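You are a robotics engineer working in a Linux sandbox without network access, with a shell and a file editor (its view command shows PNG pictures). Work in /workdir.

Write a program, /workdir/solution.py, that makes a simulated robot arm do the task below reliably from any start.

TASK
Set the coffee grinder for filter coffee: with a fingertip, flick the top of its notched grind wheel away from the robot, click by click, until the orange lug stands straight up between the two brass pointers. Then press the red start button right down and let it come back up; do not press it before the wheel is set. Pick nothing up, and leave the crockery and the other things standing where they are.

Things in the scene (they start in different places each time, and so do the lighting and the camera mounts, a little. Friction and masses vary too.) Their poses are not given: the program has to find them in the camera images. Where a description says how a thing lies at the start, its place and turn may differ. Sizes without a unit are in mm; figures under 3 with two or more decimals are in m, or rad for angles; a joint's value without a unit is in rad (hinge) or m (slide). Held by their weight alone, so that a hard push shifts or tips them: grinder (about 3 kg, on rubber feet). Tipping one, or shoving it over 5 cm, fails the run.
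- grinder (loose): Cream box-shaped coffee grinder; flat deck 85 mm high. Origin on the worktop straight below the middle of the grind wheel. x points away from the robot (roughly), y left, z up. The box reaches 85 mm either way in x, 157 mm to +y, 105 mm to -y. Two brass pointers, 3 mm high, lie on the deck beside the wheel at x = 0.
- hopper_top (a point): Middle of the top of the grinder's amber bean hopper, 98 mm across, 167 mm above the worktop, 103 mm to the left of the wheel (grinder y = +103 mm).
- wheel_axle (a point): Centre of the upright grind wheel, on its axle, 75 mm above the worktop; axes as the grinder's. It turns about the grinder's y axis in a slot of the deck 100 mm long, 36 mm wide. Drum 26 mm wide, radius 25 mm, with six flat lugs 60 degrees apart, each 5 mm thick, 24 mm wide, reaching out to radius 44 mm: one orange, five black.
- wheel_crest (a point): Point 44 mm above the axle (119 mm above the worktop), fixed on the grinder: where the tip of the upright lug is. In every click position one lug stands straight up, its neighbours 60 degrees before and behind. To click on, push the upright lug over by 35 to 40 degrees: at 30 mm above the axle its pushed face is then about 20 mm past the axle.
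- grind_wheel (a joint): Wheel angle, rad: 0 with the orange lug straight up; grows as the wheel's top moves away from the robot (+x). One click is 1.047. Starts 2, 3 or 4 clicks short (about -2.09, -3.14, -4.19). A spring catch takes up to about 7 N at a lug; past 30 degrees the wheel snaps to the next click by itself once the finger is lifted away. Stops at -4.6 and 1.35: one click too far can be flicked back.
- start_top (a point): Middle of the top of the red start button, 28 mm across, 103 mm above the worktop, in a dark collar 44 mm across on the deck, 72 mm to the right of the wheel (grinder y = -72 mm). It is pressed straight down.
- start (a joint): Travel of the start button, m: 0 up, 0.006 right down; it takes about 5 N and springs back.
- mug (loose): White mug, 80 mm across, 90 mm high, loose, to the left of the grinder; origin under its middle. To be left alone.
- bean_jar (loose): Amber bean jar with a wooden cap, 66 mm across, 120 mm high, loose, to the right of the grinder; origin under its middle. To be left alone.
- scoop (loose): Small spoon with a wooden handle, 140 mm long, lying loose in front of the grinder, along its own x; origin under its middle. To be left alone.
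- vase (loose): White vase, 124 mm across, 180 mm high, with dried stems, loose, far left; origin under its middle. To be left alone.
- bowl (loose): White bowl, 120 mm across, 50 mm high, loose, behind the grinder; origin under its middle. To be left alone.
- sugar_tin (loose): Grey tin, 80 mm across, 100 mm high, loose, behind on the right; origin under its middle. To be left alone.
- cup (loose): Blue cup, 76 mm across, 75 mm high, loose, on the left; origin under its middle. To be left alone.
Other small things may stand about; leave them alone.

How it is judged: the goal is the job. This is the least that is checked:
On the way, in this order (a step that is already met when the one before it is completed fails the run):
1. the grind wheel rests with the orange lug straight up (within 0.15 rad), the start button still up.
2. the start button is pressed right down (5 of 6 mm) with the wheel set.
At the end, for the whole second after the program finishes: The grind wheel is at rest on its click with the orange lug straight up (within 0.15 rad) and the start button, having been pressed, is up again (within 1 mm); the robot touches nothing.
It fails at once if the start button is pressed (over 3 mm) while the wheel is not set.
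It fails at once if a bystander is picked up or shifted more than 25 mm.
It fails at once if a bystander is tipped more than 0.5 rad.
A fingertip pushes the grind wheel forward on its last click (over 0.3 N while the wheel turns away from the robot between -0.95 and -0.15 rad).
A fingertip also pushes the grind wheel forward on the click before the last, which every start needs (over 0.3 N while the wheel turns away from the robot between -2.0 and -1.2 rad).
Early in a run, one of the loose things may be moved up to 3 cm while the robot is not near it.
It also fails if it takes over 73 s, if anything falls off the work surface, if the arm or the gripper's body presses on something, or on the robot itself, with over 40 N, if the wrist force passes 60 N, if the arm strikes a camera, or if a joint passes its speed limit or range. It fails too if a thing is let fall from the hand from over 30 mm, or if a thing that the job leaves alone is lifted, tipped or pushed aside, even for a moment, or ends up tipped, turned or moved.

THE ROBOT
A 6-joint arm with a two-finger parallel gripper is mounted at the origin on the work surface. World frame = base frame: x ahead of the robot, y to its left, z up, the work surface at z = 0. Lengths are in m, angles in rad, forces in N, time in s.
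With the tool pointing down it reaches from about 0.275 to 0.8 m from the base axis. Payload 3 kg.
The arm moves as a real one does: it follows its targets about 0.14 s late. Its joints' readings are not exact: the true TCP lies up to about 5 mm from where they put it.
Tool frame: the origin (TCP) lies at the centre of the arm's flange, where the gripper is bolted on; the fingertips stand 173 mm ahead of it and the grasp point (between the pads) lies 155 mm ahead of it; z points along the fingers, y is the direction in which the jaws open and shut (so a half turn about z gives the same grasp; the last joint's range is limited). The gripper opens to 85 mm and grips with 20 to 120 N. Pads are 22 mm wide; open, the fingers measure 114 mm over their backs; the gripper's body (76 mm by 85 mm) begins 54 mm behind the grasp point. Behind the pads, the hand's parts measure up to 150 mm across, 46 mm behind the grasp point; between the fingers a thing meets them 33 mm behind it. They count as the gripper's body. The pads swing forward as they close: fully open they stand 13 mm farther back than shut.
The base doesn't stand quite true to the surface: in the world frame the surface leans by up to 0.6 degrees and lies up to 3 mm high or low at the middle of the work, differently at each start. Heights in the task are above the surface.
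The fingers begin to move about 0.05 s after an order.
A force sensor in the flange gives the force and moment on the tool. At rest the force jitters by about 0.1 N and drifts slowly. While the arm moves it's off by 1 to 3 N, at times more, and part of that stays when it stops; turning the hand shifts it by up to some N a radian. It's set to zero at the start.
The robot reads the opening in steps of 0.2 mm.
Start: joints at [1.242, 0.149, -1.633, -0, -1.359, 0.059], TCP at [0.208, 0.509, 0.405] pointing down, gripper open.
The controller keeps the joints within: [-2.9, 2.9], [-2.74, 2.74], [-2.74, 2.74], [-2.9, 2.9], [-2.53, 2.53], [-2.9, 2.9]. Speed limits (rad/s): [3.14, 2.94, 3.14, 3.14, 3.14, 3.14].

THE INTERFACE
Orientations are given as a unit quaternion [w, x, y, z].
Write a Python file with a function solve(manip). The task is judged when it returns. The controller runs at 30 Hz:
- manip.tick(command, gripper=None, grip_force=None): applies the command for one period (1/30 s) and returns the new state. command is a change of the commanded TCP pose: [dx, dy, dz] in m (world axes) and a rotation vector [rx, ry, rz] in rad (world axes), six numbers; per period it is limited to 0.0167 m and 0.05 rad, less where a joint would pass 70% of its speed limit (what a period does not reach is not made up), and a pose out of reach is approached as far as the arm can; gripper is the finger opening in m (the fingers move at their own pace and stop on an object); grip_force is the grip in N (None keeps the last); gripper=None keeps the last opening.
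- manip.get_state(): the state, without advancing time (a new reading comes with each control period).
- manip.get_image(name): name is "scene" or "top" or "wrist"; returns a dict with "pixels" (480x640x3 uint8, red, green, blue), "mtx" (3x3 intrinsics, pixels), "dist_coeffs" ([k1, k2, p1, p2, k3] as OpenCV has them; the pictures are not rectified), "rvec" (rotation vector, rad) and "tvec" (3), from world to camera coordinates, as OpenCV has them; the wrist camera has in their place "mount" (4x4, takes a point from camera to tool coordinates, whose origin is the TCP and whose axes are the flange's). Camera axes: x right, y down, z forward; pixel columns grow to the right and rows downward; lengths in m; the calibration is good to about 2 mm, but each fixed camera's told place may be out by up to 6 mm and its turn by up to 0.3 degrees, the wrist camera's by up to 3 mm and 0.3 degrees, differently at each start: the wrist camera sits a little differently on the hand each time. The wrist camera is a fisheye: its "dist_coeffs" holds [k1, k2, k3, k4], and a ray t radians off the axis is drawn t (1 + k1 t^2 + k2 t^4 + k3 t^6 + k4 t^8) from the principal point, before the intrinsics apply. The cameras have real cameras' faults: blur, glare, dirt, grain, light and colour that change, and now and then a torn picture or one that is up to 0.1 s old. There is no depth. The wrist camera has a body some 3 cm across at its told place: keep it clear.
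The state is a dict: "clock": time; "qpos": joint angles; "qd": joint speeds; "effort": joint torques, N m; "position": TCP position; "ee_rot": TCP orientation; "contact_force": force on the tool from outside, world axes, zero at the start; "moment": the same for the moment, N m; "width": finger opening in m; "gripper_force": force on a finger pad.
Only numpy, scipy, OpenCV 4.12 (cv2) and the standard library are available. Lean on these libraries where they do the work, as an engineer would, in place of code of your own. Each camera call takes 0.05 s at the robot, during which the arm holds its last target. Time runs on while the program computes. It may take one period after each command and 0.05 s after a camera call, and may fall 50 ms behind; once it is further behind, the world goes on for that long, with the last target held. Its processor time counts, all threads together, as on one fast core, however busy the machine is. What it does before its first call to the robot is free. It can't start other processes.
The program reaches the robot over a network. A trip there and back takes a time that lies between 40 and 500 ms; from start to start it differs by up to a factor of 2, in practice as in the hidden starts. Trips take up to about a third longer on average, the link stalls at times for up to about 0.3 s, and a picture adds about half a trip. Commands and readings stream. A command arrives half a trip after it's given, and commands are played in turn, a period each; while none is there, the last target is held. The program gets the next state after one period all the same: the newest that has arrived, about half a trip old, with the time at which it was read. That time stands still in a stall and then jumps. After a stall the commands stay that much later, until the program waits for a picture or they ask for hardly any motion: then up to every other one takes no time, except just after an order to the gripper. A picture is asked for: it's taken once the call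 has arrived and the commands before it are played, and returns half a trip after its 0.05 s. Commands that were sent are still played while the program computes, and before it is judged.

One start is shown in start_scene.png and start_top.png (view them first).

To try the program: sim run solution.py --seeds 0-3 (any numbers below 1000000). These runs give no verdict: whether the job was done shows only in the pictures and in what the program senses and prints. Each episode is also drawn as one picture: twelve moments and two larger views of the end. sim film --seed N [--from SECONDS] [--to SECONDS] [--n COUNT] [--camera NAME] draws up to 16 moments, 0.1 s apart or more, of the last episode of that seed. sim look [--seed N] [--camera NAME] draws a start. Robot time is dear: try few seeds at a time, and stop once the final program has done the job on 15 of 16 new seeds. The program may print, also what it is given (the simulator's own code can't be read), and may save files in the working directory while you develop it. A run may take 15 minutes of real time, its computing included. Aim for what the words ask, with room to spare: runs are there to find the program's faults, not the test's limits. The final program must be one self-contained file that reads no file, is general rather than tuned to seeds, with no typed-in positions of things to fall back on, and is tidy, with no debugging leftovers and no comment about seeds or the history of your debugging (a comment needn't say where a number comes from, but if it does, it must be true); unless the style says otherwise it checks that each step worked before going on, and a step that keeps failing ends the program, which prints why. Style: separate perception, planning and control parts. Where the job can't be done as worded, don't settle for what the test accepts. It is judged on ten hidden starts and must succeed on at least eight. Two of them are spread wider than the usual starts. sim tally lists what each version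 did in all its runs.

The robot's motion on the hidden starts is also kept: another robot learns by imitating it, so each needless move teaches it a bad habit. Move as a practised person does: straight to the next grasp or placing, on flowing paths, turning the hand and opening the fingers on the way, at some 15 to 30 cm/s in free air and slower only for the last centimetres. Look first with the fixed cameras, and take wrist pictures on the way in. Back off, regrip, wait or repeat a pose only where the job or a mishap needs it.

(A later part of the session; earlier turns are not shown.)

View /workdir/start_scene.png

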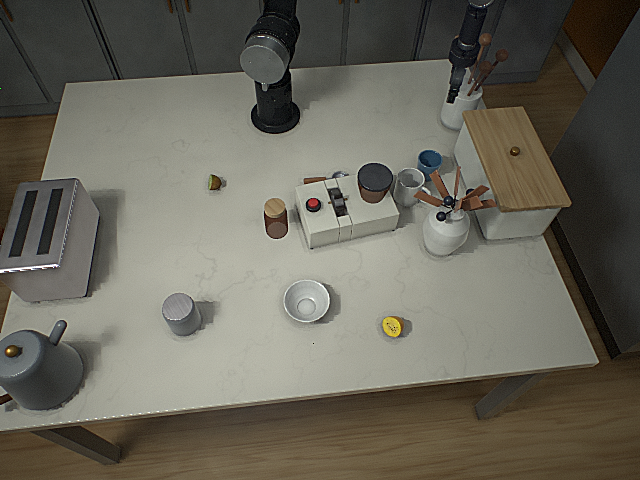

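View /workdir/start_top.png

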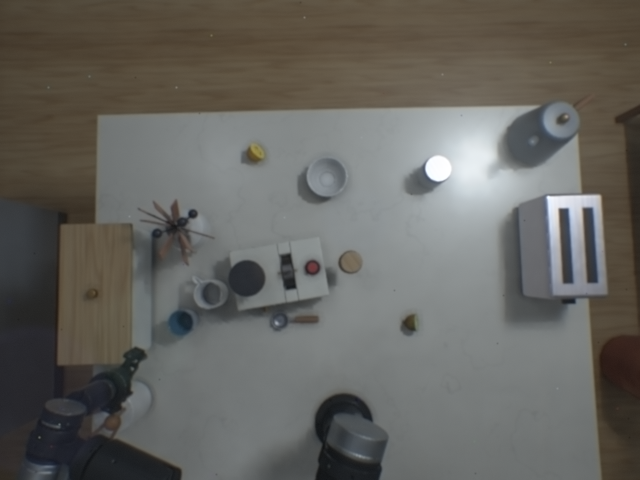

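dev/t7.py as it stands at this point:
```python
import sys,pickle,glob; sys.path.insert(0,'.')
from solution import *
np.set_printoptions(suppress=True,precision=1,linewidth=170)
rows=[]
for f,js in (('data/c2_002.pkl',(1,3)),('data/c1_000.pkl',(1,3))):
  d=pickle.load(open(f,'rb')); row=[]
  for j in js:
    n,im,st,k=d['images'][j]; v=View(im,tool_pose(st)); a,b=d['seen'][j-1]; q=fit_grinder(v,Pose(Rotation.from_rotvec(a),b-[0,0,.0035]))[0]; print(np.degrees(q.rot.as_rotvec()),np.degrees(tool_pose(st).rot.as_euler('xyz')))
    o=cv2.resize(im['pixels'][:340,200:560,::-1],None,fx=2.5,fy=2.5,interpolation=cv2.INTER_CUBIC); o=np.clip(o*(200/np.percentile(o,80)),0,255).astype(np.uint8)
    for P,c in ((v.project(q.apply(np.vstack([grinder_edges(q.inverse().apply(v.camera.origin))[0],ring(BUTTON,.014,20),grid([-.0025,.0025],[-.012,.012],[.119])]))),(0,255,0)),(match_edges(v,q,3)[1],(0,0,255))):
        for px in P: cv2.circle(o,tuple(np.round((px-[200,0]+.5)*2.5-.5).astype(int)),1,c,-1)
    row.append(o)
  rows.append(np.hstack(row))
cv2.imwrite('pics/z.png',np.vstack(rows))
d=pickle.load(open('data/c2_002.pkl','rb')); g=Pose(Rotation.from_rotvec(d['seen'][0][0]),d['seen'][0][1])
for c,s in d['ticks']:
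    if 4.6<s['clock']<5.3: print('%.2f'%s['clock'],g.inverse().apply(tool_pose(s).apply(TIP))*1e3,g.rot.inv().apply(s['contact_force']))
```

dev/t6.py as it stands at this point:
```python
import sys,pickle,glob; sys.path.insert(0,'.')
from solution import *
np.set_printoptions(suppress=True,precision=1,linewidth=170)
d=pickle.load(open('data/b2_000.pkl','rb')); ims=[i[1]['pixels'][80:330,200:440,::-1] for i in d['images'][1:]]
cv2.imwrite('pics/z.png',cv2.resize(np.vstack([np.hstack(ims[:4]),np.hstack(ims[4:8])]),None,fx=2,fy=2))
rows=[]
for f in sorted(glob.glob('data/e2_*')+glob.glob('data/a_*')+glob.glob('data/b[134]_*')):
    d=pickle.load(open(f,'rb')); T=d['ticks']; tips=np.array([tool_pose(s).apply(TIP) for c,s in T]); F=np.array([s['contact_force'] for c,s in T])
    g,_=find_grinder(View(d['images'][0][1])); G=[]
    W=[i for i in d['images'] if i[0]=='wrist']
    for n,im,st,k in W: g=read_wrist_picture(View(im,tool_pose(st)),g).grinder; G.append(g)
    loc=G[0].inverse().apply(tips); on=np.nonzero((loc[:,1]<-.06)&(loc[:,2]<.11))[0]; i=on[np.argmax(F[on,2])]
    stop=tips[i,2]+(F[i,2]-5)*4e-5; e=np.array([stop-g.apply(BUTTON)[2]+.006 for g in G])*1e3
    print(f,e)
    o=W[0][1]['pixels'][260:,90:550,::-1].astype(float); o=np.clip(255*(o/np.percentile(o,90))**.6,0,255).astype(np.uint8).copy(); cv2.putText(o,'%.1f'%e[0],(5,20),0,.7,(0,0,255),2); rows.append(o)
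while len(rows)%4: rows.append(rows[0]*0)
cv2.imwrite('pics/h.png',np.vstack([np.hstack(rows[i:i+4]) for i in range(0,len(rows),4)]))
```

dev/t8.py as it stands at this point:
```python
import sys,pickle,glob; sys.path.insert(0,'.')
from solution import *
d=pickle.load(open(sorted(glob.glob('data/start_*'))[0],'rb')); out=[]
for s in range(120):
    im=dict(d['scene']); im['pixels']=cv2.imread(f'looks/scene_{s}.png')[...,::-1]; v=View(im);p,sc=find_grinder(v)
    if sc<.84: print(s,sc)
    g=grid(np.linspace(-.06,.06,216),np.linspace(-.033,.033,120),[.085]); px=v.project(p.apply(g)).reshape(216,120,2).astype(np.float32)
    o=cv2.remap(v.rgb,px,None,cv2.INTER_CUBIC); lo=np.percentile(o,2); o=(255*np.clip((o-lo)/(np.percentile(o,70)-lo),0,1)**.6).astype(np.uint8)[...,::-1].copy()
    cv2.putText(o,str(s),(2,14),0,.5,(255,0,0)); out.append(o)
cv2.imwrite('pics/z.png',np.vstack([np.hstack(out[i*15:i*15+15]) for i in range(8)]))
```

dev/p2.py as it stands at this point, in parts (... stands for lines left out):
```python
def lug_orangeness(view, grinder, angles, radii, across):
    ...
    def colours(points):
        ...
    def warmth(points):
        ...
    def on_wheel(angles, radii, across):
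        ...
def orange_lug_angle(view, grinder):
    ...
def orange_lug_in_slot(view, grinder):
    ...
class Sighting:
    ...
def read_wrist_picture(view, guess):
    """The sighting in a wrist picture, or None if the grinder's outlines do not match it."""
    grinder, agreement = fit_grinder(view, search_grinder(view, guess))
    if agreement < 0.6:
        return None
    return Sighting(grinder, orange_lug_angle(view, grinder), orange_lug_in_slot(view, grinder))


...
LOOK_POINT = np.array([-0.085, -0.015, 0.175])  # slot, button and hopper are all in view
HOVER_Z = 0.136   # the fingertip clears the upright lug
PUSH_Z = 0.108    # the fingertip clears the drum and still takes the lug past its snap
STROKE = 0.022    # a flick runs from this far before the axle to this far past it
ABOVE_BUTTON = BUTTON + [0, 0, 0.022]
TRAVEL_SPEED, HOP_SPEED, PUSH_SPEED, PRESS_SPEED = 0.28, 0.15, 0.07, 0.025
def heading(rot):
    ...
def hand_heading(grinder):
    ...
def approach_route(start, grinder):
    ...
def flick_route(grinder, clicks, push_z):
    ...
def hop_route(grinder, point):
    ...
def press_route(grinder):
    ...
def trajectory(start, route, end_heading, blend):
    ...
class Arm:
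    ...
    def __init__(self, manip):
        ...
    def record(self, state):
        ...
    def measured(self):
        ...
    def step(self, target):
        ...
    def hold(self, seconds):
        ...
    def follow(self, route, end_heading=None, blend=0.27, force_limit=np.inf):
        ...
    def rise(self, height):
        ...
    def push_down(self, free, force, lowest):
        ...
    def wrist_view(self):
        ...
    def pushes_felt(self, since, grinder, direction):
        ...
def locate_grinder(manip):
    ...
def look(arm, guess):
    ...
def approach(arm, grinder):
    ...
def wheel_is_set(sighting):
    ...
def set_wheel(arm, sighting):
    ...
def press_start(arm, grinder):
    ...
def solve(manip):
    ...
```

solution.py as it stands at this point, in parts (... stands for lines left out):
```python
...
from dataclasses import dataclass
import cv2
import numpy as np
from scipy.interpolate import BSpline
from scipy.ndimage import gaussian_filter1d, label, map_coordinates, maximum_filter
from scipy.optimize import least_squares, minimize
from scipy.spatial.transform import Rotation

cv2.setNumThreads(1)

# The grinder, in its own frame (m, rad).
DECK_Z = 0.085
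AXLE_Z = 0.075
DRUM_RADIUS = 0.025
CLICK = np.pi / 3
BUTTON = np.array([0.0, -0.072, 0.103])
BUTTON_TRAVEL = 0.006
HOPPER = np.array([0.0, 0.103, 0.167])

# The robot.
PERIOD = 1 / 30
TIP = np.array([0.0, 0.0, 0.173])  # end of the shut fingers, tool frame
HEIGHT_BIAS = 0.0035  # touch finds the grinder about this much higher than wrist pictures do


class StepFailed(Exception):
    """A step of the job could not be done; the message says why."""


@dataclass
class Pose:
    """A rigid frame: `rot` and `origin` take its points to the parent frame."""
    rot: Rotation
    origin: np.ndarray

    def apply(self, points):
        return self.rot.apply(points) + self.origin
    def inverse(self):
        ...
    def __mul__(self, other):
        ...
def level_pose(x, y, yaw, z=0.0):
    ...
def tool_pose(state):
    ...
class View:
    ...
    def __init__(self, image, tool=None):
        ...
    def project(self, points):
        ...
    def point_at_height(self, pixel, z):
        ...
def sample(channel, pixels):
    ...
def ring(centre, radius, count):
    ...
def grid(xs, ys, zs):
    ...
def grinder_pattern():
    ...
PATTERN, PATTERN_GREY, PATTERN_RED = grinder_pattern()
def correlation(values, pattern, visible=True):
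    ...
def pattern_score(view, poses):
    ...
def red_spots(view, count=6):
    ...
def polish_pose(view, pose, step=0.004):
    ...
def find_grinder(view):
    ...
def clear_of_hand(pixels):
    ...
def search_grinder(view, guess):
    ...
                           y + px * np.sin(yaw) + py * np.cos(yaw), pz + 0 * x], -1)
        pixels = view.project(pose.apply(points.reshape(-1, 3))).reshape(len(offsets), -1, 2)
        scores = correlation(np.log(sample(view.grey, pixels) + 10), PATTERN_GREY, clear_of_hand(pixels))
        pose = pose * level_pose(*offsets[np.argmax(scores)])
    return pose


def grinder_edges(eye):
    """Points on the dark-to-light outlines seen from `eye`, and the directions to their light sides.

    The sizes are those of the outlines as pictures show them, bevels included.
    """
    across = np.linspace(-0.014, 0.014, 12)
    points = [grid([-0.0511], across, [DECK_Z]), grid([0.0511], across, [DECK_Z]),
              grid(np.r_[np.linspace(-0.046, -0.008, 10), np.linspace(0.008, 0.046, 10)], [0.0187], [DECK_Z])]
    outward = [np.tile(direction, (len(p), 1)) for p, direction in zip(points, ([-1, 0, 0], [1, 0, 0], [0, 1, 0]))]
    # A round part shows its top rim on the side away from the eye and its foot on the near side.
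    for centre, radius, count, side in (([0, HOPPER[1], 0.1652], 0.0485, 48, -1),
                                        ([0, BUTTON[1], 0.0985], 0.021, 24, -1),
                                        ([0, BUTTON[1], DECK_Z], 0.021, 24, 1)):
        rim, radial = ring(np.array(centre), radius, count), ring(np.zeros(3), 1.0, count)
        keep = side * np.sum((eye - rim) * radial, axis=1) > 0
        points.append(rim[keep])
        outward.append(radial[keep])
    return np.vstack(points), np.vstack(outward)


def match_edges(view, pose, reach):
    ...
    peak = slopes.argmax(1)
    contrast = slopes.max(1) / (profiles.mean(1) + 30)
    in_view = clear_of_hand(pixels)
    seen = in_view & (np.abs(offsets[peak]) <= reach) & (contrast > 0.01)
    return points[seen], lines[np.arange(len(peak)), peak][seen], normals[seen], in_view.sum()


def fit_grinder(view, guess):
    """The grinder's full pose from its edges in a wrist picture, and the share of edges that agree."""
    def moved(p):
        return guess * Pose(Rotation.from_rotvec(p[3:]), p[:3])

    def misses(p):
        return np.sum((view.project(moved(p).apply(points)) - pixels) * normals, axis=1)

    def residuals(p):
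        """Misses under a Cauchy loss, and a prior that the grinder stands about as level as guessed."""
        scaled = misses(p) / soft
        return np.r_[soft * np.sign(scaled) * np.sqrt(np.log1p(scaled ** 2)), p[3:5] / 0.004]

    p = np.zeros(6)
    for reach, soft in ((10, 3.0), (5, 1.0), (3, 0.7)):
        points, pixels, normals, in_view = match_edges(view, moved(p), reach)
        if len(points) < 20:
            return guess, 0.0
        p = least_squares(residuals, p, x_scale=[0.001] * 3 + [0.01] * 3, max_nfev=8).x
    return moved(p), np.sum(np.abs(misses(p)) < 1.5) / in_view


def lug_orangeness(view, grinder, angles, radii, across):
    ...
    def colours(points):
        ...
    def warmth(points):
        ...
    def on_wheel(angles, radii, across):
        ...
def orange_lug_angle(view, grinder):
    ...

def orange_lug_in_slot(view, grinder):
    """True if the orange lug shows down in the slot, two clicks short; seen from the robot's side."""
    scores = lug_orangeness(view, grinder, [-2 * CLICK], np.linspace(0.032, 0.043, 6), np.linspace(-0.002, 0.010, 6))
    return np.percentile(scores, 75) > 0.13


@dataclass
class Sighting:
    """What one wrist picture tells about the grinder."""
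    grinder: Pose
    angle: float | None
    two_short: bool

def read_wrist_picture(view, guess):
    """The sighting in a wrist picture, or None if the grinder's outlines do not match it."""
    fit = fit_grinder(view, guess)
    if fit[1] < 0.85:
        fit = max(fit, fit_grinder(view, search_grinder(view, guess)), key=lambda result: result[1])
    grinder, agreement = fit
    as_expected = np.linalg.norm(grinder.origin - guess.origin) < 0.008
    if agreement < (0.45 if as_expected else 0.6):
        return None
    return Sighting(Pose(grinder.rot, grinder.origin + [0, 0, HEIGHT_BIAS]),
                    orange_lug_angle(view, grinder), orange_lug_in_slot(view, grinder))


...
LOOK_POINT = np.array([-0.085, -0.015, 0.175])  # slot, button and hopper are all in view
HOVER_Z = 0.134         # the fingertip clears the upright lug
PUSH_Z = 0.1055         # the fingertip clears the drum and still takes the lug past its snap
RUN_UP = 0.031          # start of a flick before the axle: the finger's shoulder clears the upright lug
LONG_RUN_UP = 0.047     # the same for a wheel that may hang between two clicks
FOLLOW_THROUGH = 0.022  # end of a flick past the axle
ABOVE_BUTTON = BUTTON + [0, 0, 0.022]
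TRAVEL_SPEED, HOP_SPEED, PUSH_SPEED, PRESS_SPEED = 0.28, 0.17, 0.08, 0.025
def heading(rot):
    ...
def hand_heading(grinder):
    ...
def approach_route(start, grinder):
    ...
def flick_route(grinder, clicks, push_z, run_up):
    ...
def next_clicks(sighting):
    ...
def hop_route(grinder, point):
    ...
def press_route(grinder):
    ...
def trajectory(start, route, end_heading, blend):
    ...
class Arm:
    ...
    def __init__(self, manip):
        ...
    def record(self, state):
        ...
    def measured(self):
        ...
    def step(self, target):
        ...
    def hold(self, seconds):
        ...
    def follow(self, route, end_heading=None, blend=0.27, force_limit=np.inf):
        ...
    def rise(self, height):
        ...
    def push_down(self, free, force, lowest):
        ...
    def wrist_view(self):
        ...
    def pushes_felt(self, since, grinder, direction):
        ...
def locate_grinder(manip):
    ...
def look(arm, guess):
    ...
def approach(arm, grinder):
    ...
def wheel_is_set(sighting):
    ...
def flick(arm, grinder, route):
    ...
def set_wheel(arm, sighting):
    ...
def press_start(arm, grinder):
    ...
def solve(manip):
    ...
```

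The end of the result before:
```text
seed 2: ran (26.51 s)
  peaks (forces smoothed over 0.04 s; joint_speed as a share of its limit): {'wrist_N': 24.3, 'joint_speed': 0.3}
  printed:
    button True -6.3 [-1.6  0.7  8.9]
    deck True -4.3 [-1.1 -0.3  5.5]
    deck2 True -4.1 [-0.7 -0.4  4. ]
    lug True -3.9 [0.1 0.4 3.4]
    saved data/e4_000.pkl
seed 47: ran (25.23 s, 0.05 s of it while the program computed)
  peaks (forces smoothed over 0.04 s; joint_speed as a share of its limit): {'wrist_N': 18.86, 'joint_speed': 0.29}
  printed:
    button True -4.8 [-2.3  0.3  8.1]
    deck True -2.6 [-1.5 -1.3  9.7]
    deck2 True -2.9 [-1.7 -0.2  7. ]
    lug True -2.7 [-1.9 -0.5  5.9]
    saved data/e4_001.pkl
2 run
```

```bash
cd /workdir; cat > dev/t9.py <<'E'
import sys,pickle,glob; sys.path.insert(0,'.')
from solution import *
np.set_printoptions(suppress=True,precision=1,linewidth=200)
for f in sorted(glob.glob('data/e4_*')):
    d=pickle.load(open(f,'rb')); T=d['ticks']; g=Pose(Rotation.from_rotvec(d['g'][0]),d['g'][1]-[0,0,.0035]); k=d['images'][-1][3]
    P=g.inverse().apply(np.array([tool_pose(s).apply(TIP) for c,s in T[k:]]))*1e3; F=np.array([s['contact_force'][2] for c,s in T[k:]])
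    for n,p in (('button',[0,-72,103]),('deck',[-45,-40,85]),('lug',[0,0,119])):
        i=np.nonzero((np.hypot(*(P[:,:2]-p[:2]).T)<2.5)&(P[:,2]<p[2]+10))[0]; i=i[:np.argmax(F[i])+1]; b=np.floor(P[i,2])
        print(n,' '.join('%d:%.1f'%(z,np.median(F[i][b==z])) for z in np.unique(b)[::-1]))
E
python dev/t9.py; sim film --seed 47 --from 8.0 --to 11.0 --n 4 --camera wrist; sim film --seed 25 --from 9.0 --to 10.2 --n 2 --camera wrist
```

```text
button 112:0.2 111:0.7 110:0.4 109:0.6 108:0.6 107:0.1 106:0.5 105:1.8 104:2.4 103:3.0 102:4.1 101:5.0 100:9.2 99:18.4
deck 94:0.2 93:0.2 92:0.1 91:0.4 90:0.6 89:-0.0 88:0.6 87:0.5 86:0.5 85:1.0 84:6.9
lug 128:0.7 127:1.0 126:0.7 125:0.8 124:0.9 123:0.8 122:0.9 121:0.6 120:0.7 119:0.7 118:9.0
button 112:0.0 111:-0.1 110:-0.1 109:-0.1 108:-0.2 107:1.1 106:2.0 105:2.6 104:3.2 103:4.1 102:4.6 101:15.2
deck 94:0.2 93:0.4 92:0.3 91:0.3 90:0.5 89:0.1 88:0.2 87:0.5 86:-0.2 85:14.5
lug 128:0.1 127:0.0 126:-0.3 125:-0.0 124:0.2 123:0.1 122:0.3 121:-0.1 120:0.0 119:10.5
picture: /workdir/pics/part_2_47.png
picture: /workdir/pics/part_3_25.png
```

```bash
cd /workdir; cp solution.py dev/v3.py; cat > dev/ds.py <<'E'
import sys,pickle,glob; sys.path.insert(0,'dev')
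import v3; from v3 import *
out=[]
for f in sorted(sum([glob.glob('data/'+p) for p in ('e2_*','a_*','b[1234]_*','c[12]_*','e3_*','e4_*')],[])):
    d=pickle.load(open(f,'rb')); T=d['ticks']; tips=np.array([tool_pose(s).apply(TIP) for c,s in T]); F=np.array([s['contact_force'] for c,s in T])
    g,_=find_grinder(View(d['images'][0][1])); W=[]
    for n,im,st,k in d['images']:
        if n!='wrist': continue
        s=read_wrist_picture(View(im,tool_pose(st)),g); g=s.grinder; q=Pose(g.rot,g.origin-[0,0,.0035]); loc=q.inverse().apply(tool_pose(st).apply(TIP))
        kind=0 if loc[2]>.17 and loc[1]>-.06 else 1 if loc[1]>-.03 else 2
        W.append(dict(im=im,st=st,g=(q.rot.as_rotvec(),q.origin),kind=kind,hung='e3' in f or (f.endswith('c2_002.pkl') and not W) or (f.endswith('b2_000.pkl') and len(W)==2)))
    truth=None
    if 'truth' in d: truth=(d['truth'][2],[-.045,-.04,.085])
    else:
        loc=q.inverse().apply(tips); on=np.nonzero((loc[:,1]<-.06)&(loc[:,2]<.115)&(abs(loc[:,0])<.01))[0]
        if len(on): i=on[np.argmax(F[on,2])]; truth=(tips[i,2]+(F[i,2]-5)*4e-5,[0,-.072,.101])
    out.append(dict(f=f[5:-4],W=W,truth=truth))
pickle.dump(out,open('data/ds.pkl','wb'))
E
python dev/ds.py; cat > dev/t10.py <<'E'
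import sys,pickle; sys.path.insert(0,'.')
from solution import *
DS=pickle.load(open('data/ds.pkl','rb')); ims=[]
for r in DS:
    w=r['W'][0]; v=View(w['im'],tool_pose(w['st'])); g=Pose(Rotation.from_rotvec(w['g'][0]),w['g'][1]); g=fit_grinder(v,g)[0]
    P=grid(np.linspace(-.1,.1,300),np.linspace(.045,-.115,240),[.085]); px=v.project(g.apply(P)).reshape(300,240,2).transpose(1,0,2).astype(np.float32).copy()
    o=cv2.remap(v.rgb,px,None,cv2.INTER_CUBIC); o=np.clip(o*220/np.percentile(o,80),0,255).astype(np.uint8)[...,::-1].copy()
    for y in (-.018,.018): 
        for x in (0,285): cv2.line(o,(x,int(round((.045-y)/.16*239))),(x+14,int(round((.045-y)/.16*239))),(0,0,255))
    cv2.putText(o,r['f']+(' %.1f'%((r['truth'][0]-g.apply(r['truth'][1])[2])*1e3) if r['truth'] else ''),(2,14),0,.5,(255,0,0)); ims.append(o)
while len(ims)%6: ims.append(ims[0]*0)
cv2.imwrite('pics/z.png',np.vstack([np.hstack(ims[i:i+6]) for i in range(0,len(ims),6)]))
E
python dev/t10.py
```

View /workdir/pics/z.png

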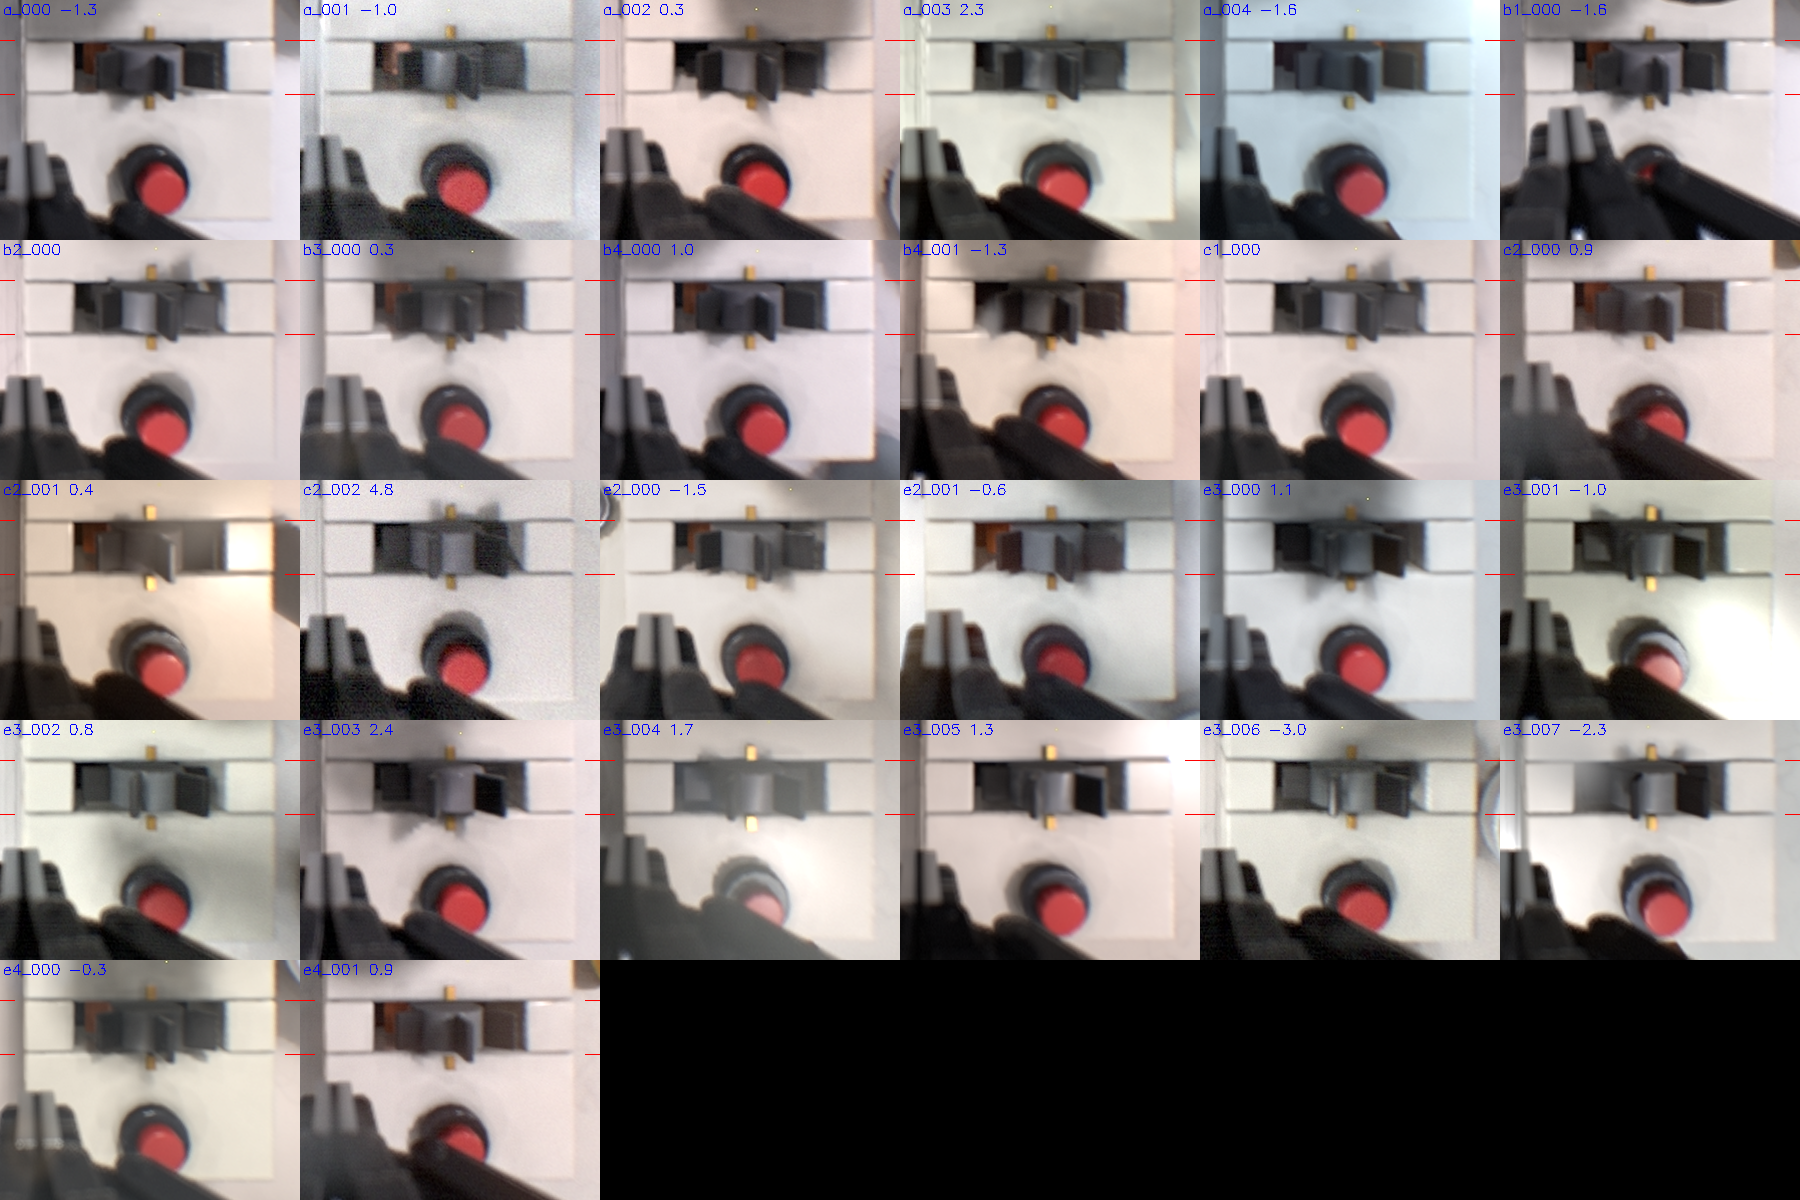

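```bash
cd /workdir; python - <<'E'
s=open('solution.py').read()
def rep(a,b):
    global s
    assert s.count(a)==1,a
    s=s.replace(a,b)
a=s.index("def grinder_edges"); b=s.index("def fit_grinder")
s=s[:a]+'''STEP, LINE, RED = range(3)  # kinds of outline: dark to light, a thin dark line, the end of something red


def grinder_outlines(eye):
    """Points on the outlines seen from `eye` that shadows leave alone, their outward directions and kinds.

    The sizes are those of the outlines as pictures show them, bevels included.
    """
    def rim(centre, z, radius, count, side, kind):
        """The part of a circle that faces the eye (side 1) or faces away from it (side -1)."""
        points, radial = ring(np.r_[centre[:2], z], radius, count), ring(np.zeros(3), 1.0, count)
        keep = side * np.sum((eye - points) * radial, axis=1) > 0
        return points[keep], radial[keep], kind

    across, along = np.linspace(-0.013, 0.013, 12), np.linspace(0.056, 0.080, 6)
    parts = [(grid([side * 0.0511], across, [DECK_Z]), [side, 0, 0], STEP) for side in (-1, 1)]
    parts += [(grid(np.r_[-along, along], [side * 0.0172], [DECK_Z]), [0, side, 0], LINE) for side in (-1, 1)]
    parts += [rim(HOPPER, 0.1652, 0.0485, 48, -1, STEP),
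              rim(BUTTON, 0.102, 0.014, 24, -1, RED), rim(BUTTON, 0.097, 0.014, 24, 1, RED)]
    return (np.vstack([points for points, _, _ in parts]),
            np.vstack([np.broadcast_to(outward, points.shape) for points, outward, _ in parts]),
            np.concatenate([np.full(len(points), kind) for points, _, kind in parts]))


def match_outlines(view, pose, reach):
    """Look `reach` pixels across each outline.

    Returns the model points seen, their pixels and normals, and how many were in view.
    """
    points, outward, kinds = grinder_outlines(pose.inverse().apply(view.camera.origin))
    pixels = view.project(pose.apply(points))
    along = view.project(pose.apply(points + 0.001 * np.cross([0, 0, 1], outward))) - pixels
    along /= np.linalg.norm(along, axis=1, keepdims=True)
    normals = along[:, ::-1] * [-1, 1]
    offsets = np.arange(-reach - 2, reach + 2.01, 0.25)
    lines = pixels[:, None] + offsets[:, None] * normals[:, None]
    grey, red = (np.mean([sample(channel, lines + shift * along[:, None]) for shift in (-1, 0, 1)], axis=0)
                 for channel in (view.grey, view.redness))
    grey = grey / (grey.mean(1, keepdims=True) + 10)
    slope, red_slope = (gaussian_filter1d(profile, 3, axis=1, order=1, mode="nearest") for profile in (grey, red))
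    curvature = gaussian_filter1d(slope, 3, axis=1, order=1, mode="nearest")
    response = np.choose(kinds[:, None], [slope, 15 * curvature, -red_slope])
    peak = response.argmax(1)
    in_view = clear_of_hand(pixels)
    seen = in_view & (np.abs(offsets[peak]) <= reach) & (response.max(1) > 0.008)
    return points[seen], lines[np.arange(len(peak)), peak][seen], normals[seen], in_view.sum()


'''+s[b:]
rep("= match_edges(","= match_outlines(")
rep("from its edges in a wrist picture, and the share of edges that agree","from its outlines in a wrist picture, and the share of them that agree")
rep("\nHEIGHT_BIAS = 0.0035  # touch finds the grinder about this much higher than wrist pictures do","")
rep("Pose(grinder.rot, grinder.origin + [0, 0, HEIGHT_BIAS]),\n                    orange","grinder, orange")
rep("DRUM_RADIUS = 0.025\n","DRUM_RADIUS = 0.025\nLUG_REACH, LUG_HALF_THICKNESS = 0.044, 0.0025\n")
rep("@dataclass\nclass Sighting",'''def wheel_section():
    """Dense (x, z) points on the wheel's cross-section with a lug upright, and the face that each lies on."""
    t = np.linspace(0, 1, 120)
    radii = DRUM_RADIUS + t * (LUG_REACH - DRUM_RADIUS)
    sector = np.array([-1j * LUG_HALF_THICKNESS + radii, LUG_REACH + 1j * LUG_HALF_THICKNESS * (2 * t - 1),
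                       1j * LUG_HALF_THICKNESS + radii, DRUM_RADIUS * np.exp(1j * (0.1 + t * (CLICK - 0.2)))])
    faces = np.concatenate([sector * np.exp(1j * CLICK * k) for k in range(-2, 3)])
    return faces.ravel(), np.repeat(np.arange(len(faces)), len(t))


SECTION, SECTION_FACES = wheel_section()


def lug_phase_scores(view, grinder, phases):
    x, _, z = grinder.inverse().apply(view.camera.origin)
    eye = z - AXLE_Z + 1j * x
    xs = np.linspace(-0.034, 0.034, 100)
    strip = grid(xs, np.linspace(-0.003, 0.008, 8), [AXLE_Z + 0.026])
    profile = np.log(sample(view.grey, view.project(grinder.apply(strip))).reshape(len(xs), -1).mean(1) + 5)
    scores = []
    for phase in phases:
        rays = SECTION * np.exp(1j * phase) - eye
        crossing = x + rays.imag * (0.026 - eye.real) / rays.real
        column = np.round((crossing - xs[0]) / (xs[1] - xs[0])).astype(int)
        order = np.argsort(-np.abs(rays))
        order = order[(column[order] >= 0) & (column[order] < len(xs))]
        face = np.full(len(xs), SECTION_FACES.max() + 1)
        face[column[order]] = SECTION_FACES[order]
        shade = np.bincount(face, profile)[face] / np.bincount(face)[face]
        scores.append(np.var(profile - shade) / np.var(profile))
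    return np.array(scores)


@dataclass
class Sighting''')
open('solution.py','w').write(s)
E
cat > dev/t11.py <<'E'
import sys,pickle; sys.path.insert(0,'.')
from solution import *
import solution
np.set_printoptions(suppress=True,precision=2,linewidth=200)
DS=pickle.load(open('data/ds.pkl','rb')); E={0:[],1:[],2:[]}; RES={}
for r in DS:
    o=[]
    for w in r['W'][:4]:
        v=View(w['im'],tool_pose(w['st'])); g=Pose(Rotation.from_rotvec(w['g'][0]),w['g'][1]); g,a=fit_grinder(v,g)
        e=(r['truth'][0]-g.apply(r['truth'][1])[2])*1e3 if r['truth'] else np.nan
        if r['f']=='c2_002' and w is r['W'][1]: e=np.nan
        E[w['kind']].append(e)
        p,px,n,_=match_outlines(v,g,3); m=((px-v.project(g.apply(p)))*n).sum(1)
        for pp,mm in zip(p,m): RES.setdefault((w['kind'],round(pp[2],3),(round(pp[0],4) if abs(abs(pp[0])-.0511)<1e-5 else round(pp[1],3)) if pp[2]<.09 else 0),[]).append(mm)
        c=lug_phase_scores(v,g,np.linspace(-.06,.06,5)).min(); ph=CLICK/2+np.linspace(-.12,.12,9); h=lug_phase_scores(v,g,ph)
        o.append('[%d e%5.1f a%.2f %s %5.2f %2.0f]'%(w['kind'],e,a,'H' if w['hung'] else '-',np.log(c/h.min()),np.degrees(ph[h.argmin()])))
    print(r['f'].ljust(7),*o)
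for k in E: print(k,np.nanmean(E[k]),np.nanstd(E[k]))
for k in sorted(RES): print(k,'%.2f %.2f %d'%(np.median(RES[k]),np.std(RES[k]),len(RES[k])))
E
python dev/t11.py
```

```text
a_000   [0 e -0.5 a0.93 - -1.36 23] [2 e -0.3 a1.00 - -0.67 27] [2 e -3.0 a0.95 - -0.74 27]
a_001   [0 e -0.4 a0.95 - -0.92 28] [2 e -2.9 a0.93 -  0.10 33] [2 e -4.3 a0.94 -  0.09 35]
a_002   [0 e  1.7 a0.90 - -1.31 27] [1 e  2.0 a0.95 - -0.56 23] [2 e  0.9 a1.00 - -0.75 27] [2 e  0.3 a0.97 - -0.85 27]
a_003   [0 e  2.9 a0.94 - -0.64 28] [1 e  2.6 a0.93 - -0.99 37] [2 e  0.5 a0.93 - -0.06 35] [2 e  0.4 a0.92 - -0.12 35]
a_004   [0 e -0.8 a0.96 - -0.72 23] [1 e -0.6 a1.00 - -0.06 23] [2 e -1.5 a0.97 - -0.28 27] [2 e -2.9 a0.92 - -0.21 27]
b1_000  [0 e -0.6 a0.99 - -1.24 23] [2 e -1.6 a1.00 - -0.66 23] [2 e -2.2 a0.98 - -0.68 27] [2 e -3.2 a1.00 - -0.88 27]
b2_000  [0 e  nan a0.95 - -1.30 28] [1 e  nan a0.98 - -0.77 37] [2 e  nan a0.92 H  1.92 28] [2 e  nan a0.87 - -0.98 35]
b3_000  [0 e  0.8 a0.88 - -0.50 28] [2 e -1.5 a0.98 - -0.87 25] [2 e -2.5 a1.00 - -0.67 23]
b4_000  [0 e  1.6 a0.96 - -1.08 23] [2 e  0.2 a1.00 - -0.71 27] [2 e -1.2 a0.97 - -0.71 27]
b4_001  [1 e -0.3 a0.89 - -0.99 28] [1 e  0.6 a0.96 -  0.05 23] [2 e -0.0 a1.00 - -0.37 27] [2 e -3.9 a0.97 - -0.37 27]
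c1_000  [0 e  nan a0.95 - -1.30 28] [1 e  nan a0.92 - -0.88 37] [2 e  nan a0.90 - -1.08 33] [2 e  nan a0.89 -  2.27 30]
c2_000  [0 e  1.7 a0.96 - -1.10 23] [2 e  1.8 a0.98 - -0.85 25] [2 e  0.5 a0.97 - -0.79 27]
c2_001  [0 e  0.5 a0.96 - -0.21 25] [2 e  1.4 a0.92 - -0.94 27] [2 e -0.9 a0.90 - -0.84 25]
c2_002  [0 e  4.9 a0.93 H  1.29 28] [2 e  nan a0.70 - -0.30 32] [2 e -0.2 a0.88 - -0.46 33] [2 e  1.4 a0.85 - -0.77 33]
e2_000  [0 e -0.6 a0.96 - -0.96 30] [1 e -0.4 a0.93 - -0.72 37] [2 e -1.9 a0.93 - -0.71 35] [2 e -2.6 a0.97 - -0.63 35]
e2_001  [0 e  0.5 a0.97 - -1.26 30] [1 e  0.8 a0.93 - -1.00 37] [2 e -1.5 a0.92 - -0.80 35] [2 e -2.1 a0.95 - -0.66 33]
e3_000  [0 e  1.5 a0.86 H  1.14 30] [1 e  1.2 a0.95 H  1.34 30] [2 e  0.8 a0.97 H  1.69 30]
e3_001  [0 e -0.9 a0.98 H  1.15 30] [1 e -1.9 a1.00 H  1.12 30] [2 e -1.7 a0.90 H  1.82 30]
e3_002  [0 e  0.8 a0.92 H  0.83 30] [1 e -0.2 a0.90 H  0.96 32] [2 e  0.4 a0.95 H  1.23 33]
e3_003  [0 e  3.1 a0.94 H  1.49 30] [1 e -1.4 a0.93 H  1.14 30] [2 e  0.9 a1.00 H  1.91 30]
e3_004  [0 e  1.4 a0.91 H  0.39 30] [1 e  1.2 a1.00 H  0.38 30] [2 e  1.5 a0.95 H  1.30 32]
e3_005  [0 e  1.6 a0.96 H  1.15 28] [1 e  1.1 a1.00 H  1.36 30] [2 e  1.7 a0.98 H  1.80 32]
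e3_006  [1 e -2.5 a0.95 H  1.19 28] [1 e -2.4 a0.98 H  1.17 30] [2 e -2.5 a0.97 H  1.69 30]
e3_007  [0 e -2.5 a0.95 H  1.31 30] [1 e -1.9 a1.00 H  1.41 32] [2 e  1.7 a1.00 H  1.83 32]
e4_000  [0 e  0.8 a0.93 - -0.16 30] [2 e -0.1 a1.00 - -1.10 37]
e4_001  [0 e  1.6 a0.96 - -1.10 23] [2 e  1.8 a0.98 - -0.85 25]
0 0.87682038874214 1.5677726473171065
1 -0.12787467014576184 1.5403009776335235
2 -0.7315138045669107 1.7358807389214017
(0, np.float64(0.085), np.float64(-0.0511)) 0.00 0.39 288
(0, np.float64(0.085), np.float64(-0.017)) 0.25 0.33 288
(0, np.float64(0.085), np.float64(0.017)) 0.75 0.37 288
(0, np.float64(0.085), np.float64(0.0511)) -0.25 0.48 288
(0, np.float64(0.097), 0) 0.00 0.58 208
(0, np.float64(0.102), 0) 2.25 0.61 106
(0, np.float64(0.165), 0) 0.00 0.38 761
(1, np.float64(0.085), np.float64(-0.0511)) 0.25 0.53 200
(1, np.float64(0.085), np.float64(-0.017)) 0.25 0.47 196
(1, np.float64(0.085), np.float64(0.017)) 1.00 0.60 216
(1, np.float64(0.085), np.float64(0.0511)) 0.00 0.51 214
(1, np.float64(0.097), 0) -0.50 0.28 18
(1, np.float64(0.102), 0) 2.50 0.43 8
(1, np.float64(0.165), 0) 0.00 0.43 651
(2, np.float64(0.085), np.float64(-0.0511)) 0.00 0.54 527
(2, np.float64(0.085), np.float64(-0.017)) 0.75 0.37 528
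(2, np.float64(0.085), np.float64(0.017)) 0.25 0.34 528
(2, np.float64(0.085), np.float64(0.0511)) 0.00 0.55 527
(2, np.float64(0.097), 0) 0.25 0.80 481
(2, np.float64(0.102), 0) 1.75 1.06 52
(2, np.float64(0.165), 0) 0.50 0.50 2
```

```bash
cd /workdir; sed -i 's/rim(BUTTON, 0.102, 0.014, 24, -1, RED)/rim(BUTTON, 0.107, 0.014, 24, -1, RED)/; s/side \* 0.0172/side * 0.0175/' solution.py; python dev/t11.py | tail -24; cat > dev/t12.py <<'E'
import sys,pickle; sys.path.insert(0,'.')
from solution import *
np.set_printoptions(suppress=True,precision=2,linewidth=200)
DS=pickle.load(open('data/ds.pkl','rb')); S=[]; rng=np.random.default_rng(0)
for r in DS:
    for j,w in enumerate(r['W'][:4]):
      for deg in range(3):
        im=dict(w['im'])
        if deg:
            p=im['pixels'].astype(np.float32); h=rng.uniform(0,.4)
            p=cv2.GaussianBlur(p,(0,0),rng.uniform(.3,1.4))*(1-h)+h*p.mean()*1.5; p=p*rng.uniform(.6,1.1)+rng.normal(0,rng.uniform(0,4),p.shape); im['pixels']=np.clip(p,0,255).astype(np.uint8)
        v=View(im,tool_pose(w['st'])); g,a=fit_grinder(v,Pose(Rotation.from_rotvec(w['g'][0]),w['g'][1]))
        if r['f']=='c2_002' and j==1: continue
        S.append((v,g,w['hung'] or (r['f']=='c1_000' and j==3),w['kind'],r['f']))
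def scores(view,grinder,phases,lin,X,ys,zs,blur):
    x, _, z = grinder.inverse().apply(view.camera.origin); eye = z - AXLE_Z + 1j * x
    c=-x*0.12; xs = np.linspace(c-X, c+X, 100)
    strip = grid(xs, ys, [AXLE_Z + zs])
    profile = np.log(sample(view.grey, view.project(grinder.apply(strip))).reshape(len(xs), -1).mean(1) + 5); out=[]
    for phase in phases:
        rays = SECTION * np.exp(1j * phase) - eye
        crossing = x + rays.imag * (zs - eye.real) / rays.real
        column = np.round((crossing - xs[0]) / (xs[1] - xs[0])).astype(int)
        order = np.argsort(-np.abs(rays)); order = order[(column[order] >= 0) & (column[order] < len(xs))]
        face = np.full(len(xs), SECTION_FACES.max() + 1); face[column[order]] = SECTION_FACES[order]
        u=np.unique(face); A=(face[:,None]==u).astype(float)
        if lin: A=np.hstack([A,A[:,u%4==3]*xs[:,None]*100])
        if lin>1: A=np.hstack([A,(face[:,None]==u[u%4==3])*(xs[:,None]*100)**2])
        A=gaussian_filter1d(A,blur,axis=0,mode='nearest')
        out.append(np.var(profile-A@np.linalg.lstsq(A,profile,rcond=None)[0])/np.var(profile)+.003)
    return np.array(out)
H=np.array([s[2] for s in S]); K=np.array([s[3] for s in S])
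for lin in (0,1,2):
  for X in (.024,.034):
    for blur in (1.5,):
        L=np.array([np.log(scores(v,g,np.linspace(-.05,.05,3),lin,X,np.linspace(-.005,.008,8),.026,blur).min()/scores(v,g,CLICK/2+np.linspace(-.05,.05,3),lin,X,np.linspace(-.005,.008,8),.026,blur).min()) for v,g,*_ in S])
        print(lin,X,blur,*['| k%d %s %s'%(k,np.sort(L[~H&(K==k)])[[-10,-3,-1]],np.sort(L[H&(K==k)])[[0,2,10]]) for k in range(3)])
E
python dev/t12.py
```

```text
0 1.0834460149192424 1.5568277431061726
1 -0.01788808785642157 1.588456745252576
2 -0.39654280384295304 1.746119682487358
(0, np.float64(0.085), np.float64(-0.0511)) 0.00 0.41 288
(0, np.float64(0.085), np.float64(-0.018)) 0.25 0.24 288
(0, np.float64(0.085), np.float64(0.018)) 0.25 0.30 288
(0, np.float64(0.085), np.float64(0.0511)) -0.25 0.48 288
(0, np.float64(0.097), 0) -0.25 0.58 207
(0, np.float64(0.107), 0) 0.00 1.04 99
(0, np.float64(0.165), 0) 0.00 0.41 761
(1, np.float64(0.085), np.float64(-0.0511)) 0.25 0.55 200
(1, np.float64(0.085), np.float64(-0.018)) 0.00 0.31 196
(1, np.float64(0.085), np.float64(0.018)) 0.50 0.44 216
(1, np.float64(0.085), np.float64(0.0511)) 0.00 0.53 214
(1, np.float64(0.097), 0) -0.50 0.30 18
(1, np.float64(0.107), 0) 0.75 0.88 7
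(1, np.float64(0.165), 0) 0.00 0.44 651
(2, np.float64(0.085), np.float64(-0.0511)) 0.00 0.54 526
(2, np.float64(0.085), np.float64(-0.018)) 0.25 0.26 528
(2, np.float64(0.085), np.float64(0.018)) 0.00 0.25 528
(2, np.float64(0.085), np.float64(0.0511)) 0.00 0.57 527
(2, np.float64(0.097), 0) 0.25 0.85 481
(2, np.float64(0.107), 0) 0.75 0.89 47
(2, np.float64(0.165), 0) -0.13 0.37 2
0 0.024 1.5 | k0 [-1.41 -0.7  -0.65] [-0.73 -0.58  1.19] | k1 [-1.58 -1.35 -1.27] [-0.03  0.08  1.32] | k2 [-1.15 -0.89 -0.79] [1.23 1.34 1.96]
0 0.034 1.5 | k0 [-0.67 -0.44 -0.43] [-0.46 -0.17  0.39] | k1 [-1.18 -0.89 -0.88] [0.16 0.27 1.07] | k2 [-0.29 -0.03  0.02] [1.31 1.46 2.  ]
1 0.024 1.5 | k0 [-1.07 -0.64 -0.53] [-1.07 -0.9   1.32] | k1 [-1.21 -0.28 -0.23] [-0.39 -0.24  0.85] | k2 [-0.76 -0.53 -0.51] [0.2  0.32 0.78]
1 0.034 1.5 | k0 [-0.63 -0.41 -0.35] [-0.63 -0.53  0.17] | k1 [-0.43  0.08  0.21] [0.09 0.25 0.91] | k2 [0.38 0.54 0.6 ] [0.47 0.57 1.03]
2 0.024 1.5 | k0 [-0.37  0.25  0.43] [0.87 1.14 1.87] | k1 [-1.27 -0.79 -0.71] [-0.25 -0.05  0.99] | k2 [-1.47 -1.33 -1.32] [-0.65  0.07  1.04]
2 0.034 1.5 | k0 [-0.56 -0.42 -0.39] [-0.64 -0.32  0.17] | k1 [-0.55 -0.34 -0.28] [-0.    0.3   1.07] | k2 [0.08 0.22 0.35] [0.3  0.65 1.2 ]
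```

```bash
cd /workdir; sed -n '1,/^H=np/p' dev/t12.py > dev/t13.py; cat >> dev/t13.py <<'E'
ims=[]
ph=np.radians(np.arange(-12,48,3))
for v,g,h,k,f in S[::3]:
    if k: continue
    x,_,z=g.inverse().apply(v.camera.origin)
    P=grid(np.linspace(-.045,.055,300),np.linspace(.025,-.025,150),[.101]); px=v.project(g.apply(P)).reshape(300,150,2).transpose(1,0,2).astype(np.float32).copy()
    o=cv2.remap(v.rgb,px,None,cv2.INTER_CUBIC); o=(255*np.clip(o/np.percentile(o,80),0,1)**.7).astype(np.uint8)[...,::-1].copy()
    eye=z-AXLE_Z+1j*x
    for kk in (-1,0,1):
        for c in (.044+.0025j,.044-.0025j,.025+.0025j,.025-.0025j):
            r=c*np.exp(1j*(kk*CLICK+h*CLICK/2))-eye; cx=x+r.imag*(.026-eye.real)/r.real; cv2.circle(o,(int((cx+.045)*2990),75 if c.real>.03 else 60),1,(0,255,0),-1)
    cv2.putText(o,f,(2,14),0,.5,(255,0,0)); ims.append(o)
    if h: print(f,scores(v,g,ph,0,.024,np.linspace(-.005,.008,8),.026,1.5))
while len(ims)%6: ims.append(ims[0]*0)
cv2.imwrite('pics/z.png',np.vstack([np.hstack(ims[i:i+6]) for i in range(0,len(ims),6)]))
E
python dev/t13.py
```

View /workdir/pics/z.png

```text
c2_002 [0.39 0.39 0.32 0.23 0.25 0.24 0.26 0.37 0.41 0.38 0.29 0.2  0.13 0.05 0.03 0.07 0.16 0.28 0.3  0.36]
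e3_000 [0.68 0.61 0.49 0.32 0.35 0.34 0.35 0.54 0.54 0.52 0.39 0.3  0.16 0.08 0.09 0.18 0.34 0.41 0.58 0.6 ]
e3_001 [0.61 0.54 0.44 0.31 0.25 0.29 0.26 0.4  0.55 0.49 0.44 0.31 0.23 0.14 0.08 0.14 0.27 0.41 0.5  0.59]
e3_002 [0.3  0.29 0.24 0.25 0.28 0.28 0.33 0.47 0.48 0.4  0.34 0.26 0.19 0.11 0.07 0.08 0.15 0.22 0.3  0.29]
e3_003 [0.51 0.51 0.48 0.34 0.31 0.35 0.3  0.42 0.49 0.43 0.39 0.31 0.21 0.11 0.05 0.09 0.17 0.27 0.41 0.46]
e3_004 [0.42 0.28 0.18 0.12 0.17 0.27 0.4  0.55 0.65 0.65 0.59 0.53 0.38 0.28 0.23 0.22 0.28 0.32 0.42 0.46]
e3_005 [0.53 0.51 0.41 0.29 0.29 0.28 0.3  0.43 0.46 0.44 0.34 0.27 0.21 0.11 0.07 0.13 0.22 0.35 0.46 0.52]
e3_007 [0.3  0.29 0.26 0.16 0.19 0.17 0.21 0.31 0.39 0.35 0.31 0.22 0.16 0.09 0.04 0.04 0.09 0.16 0.25 0.29]
```

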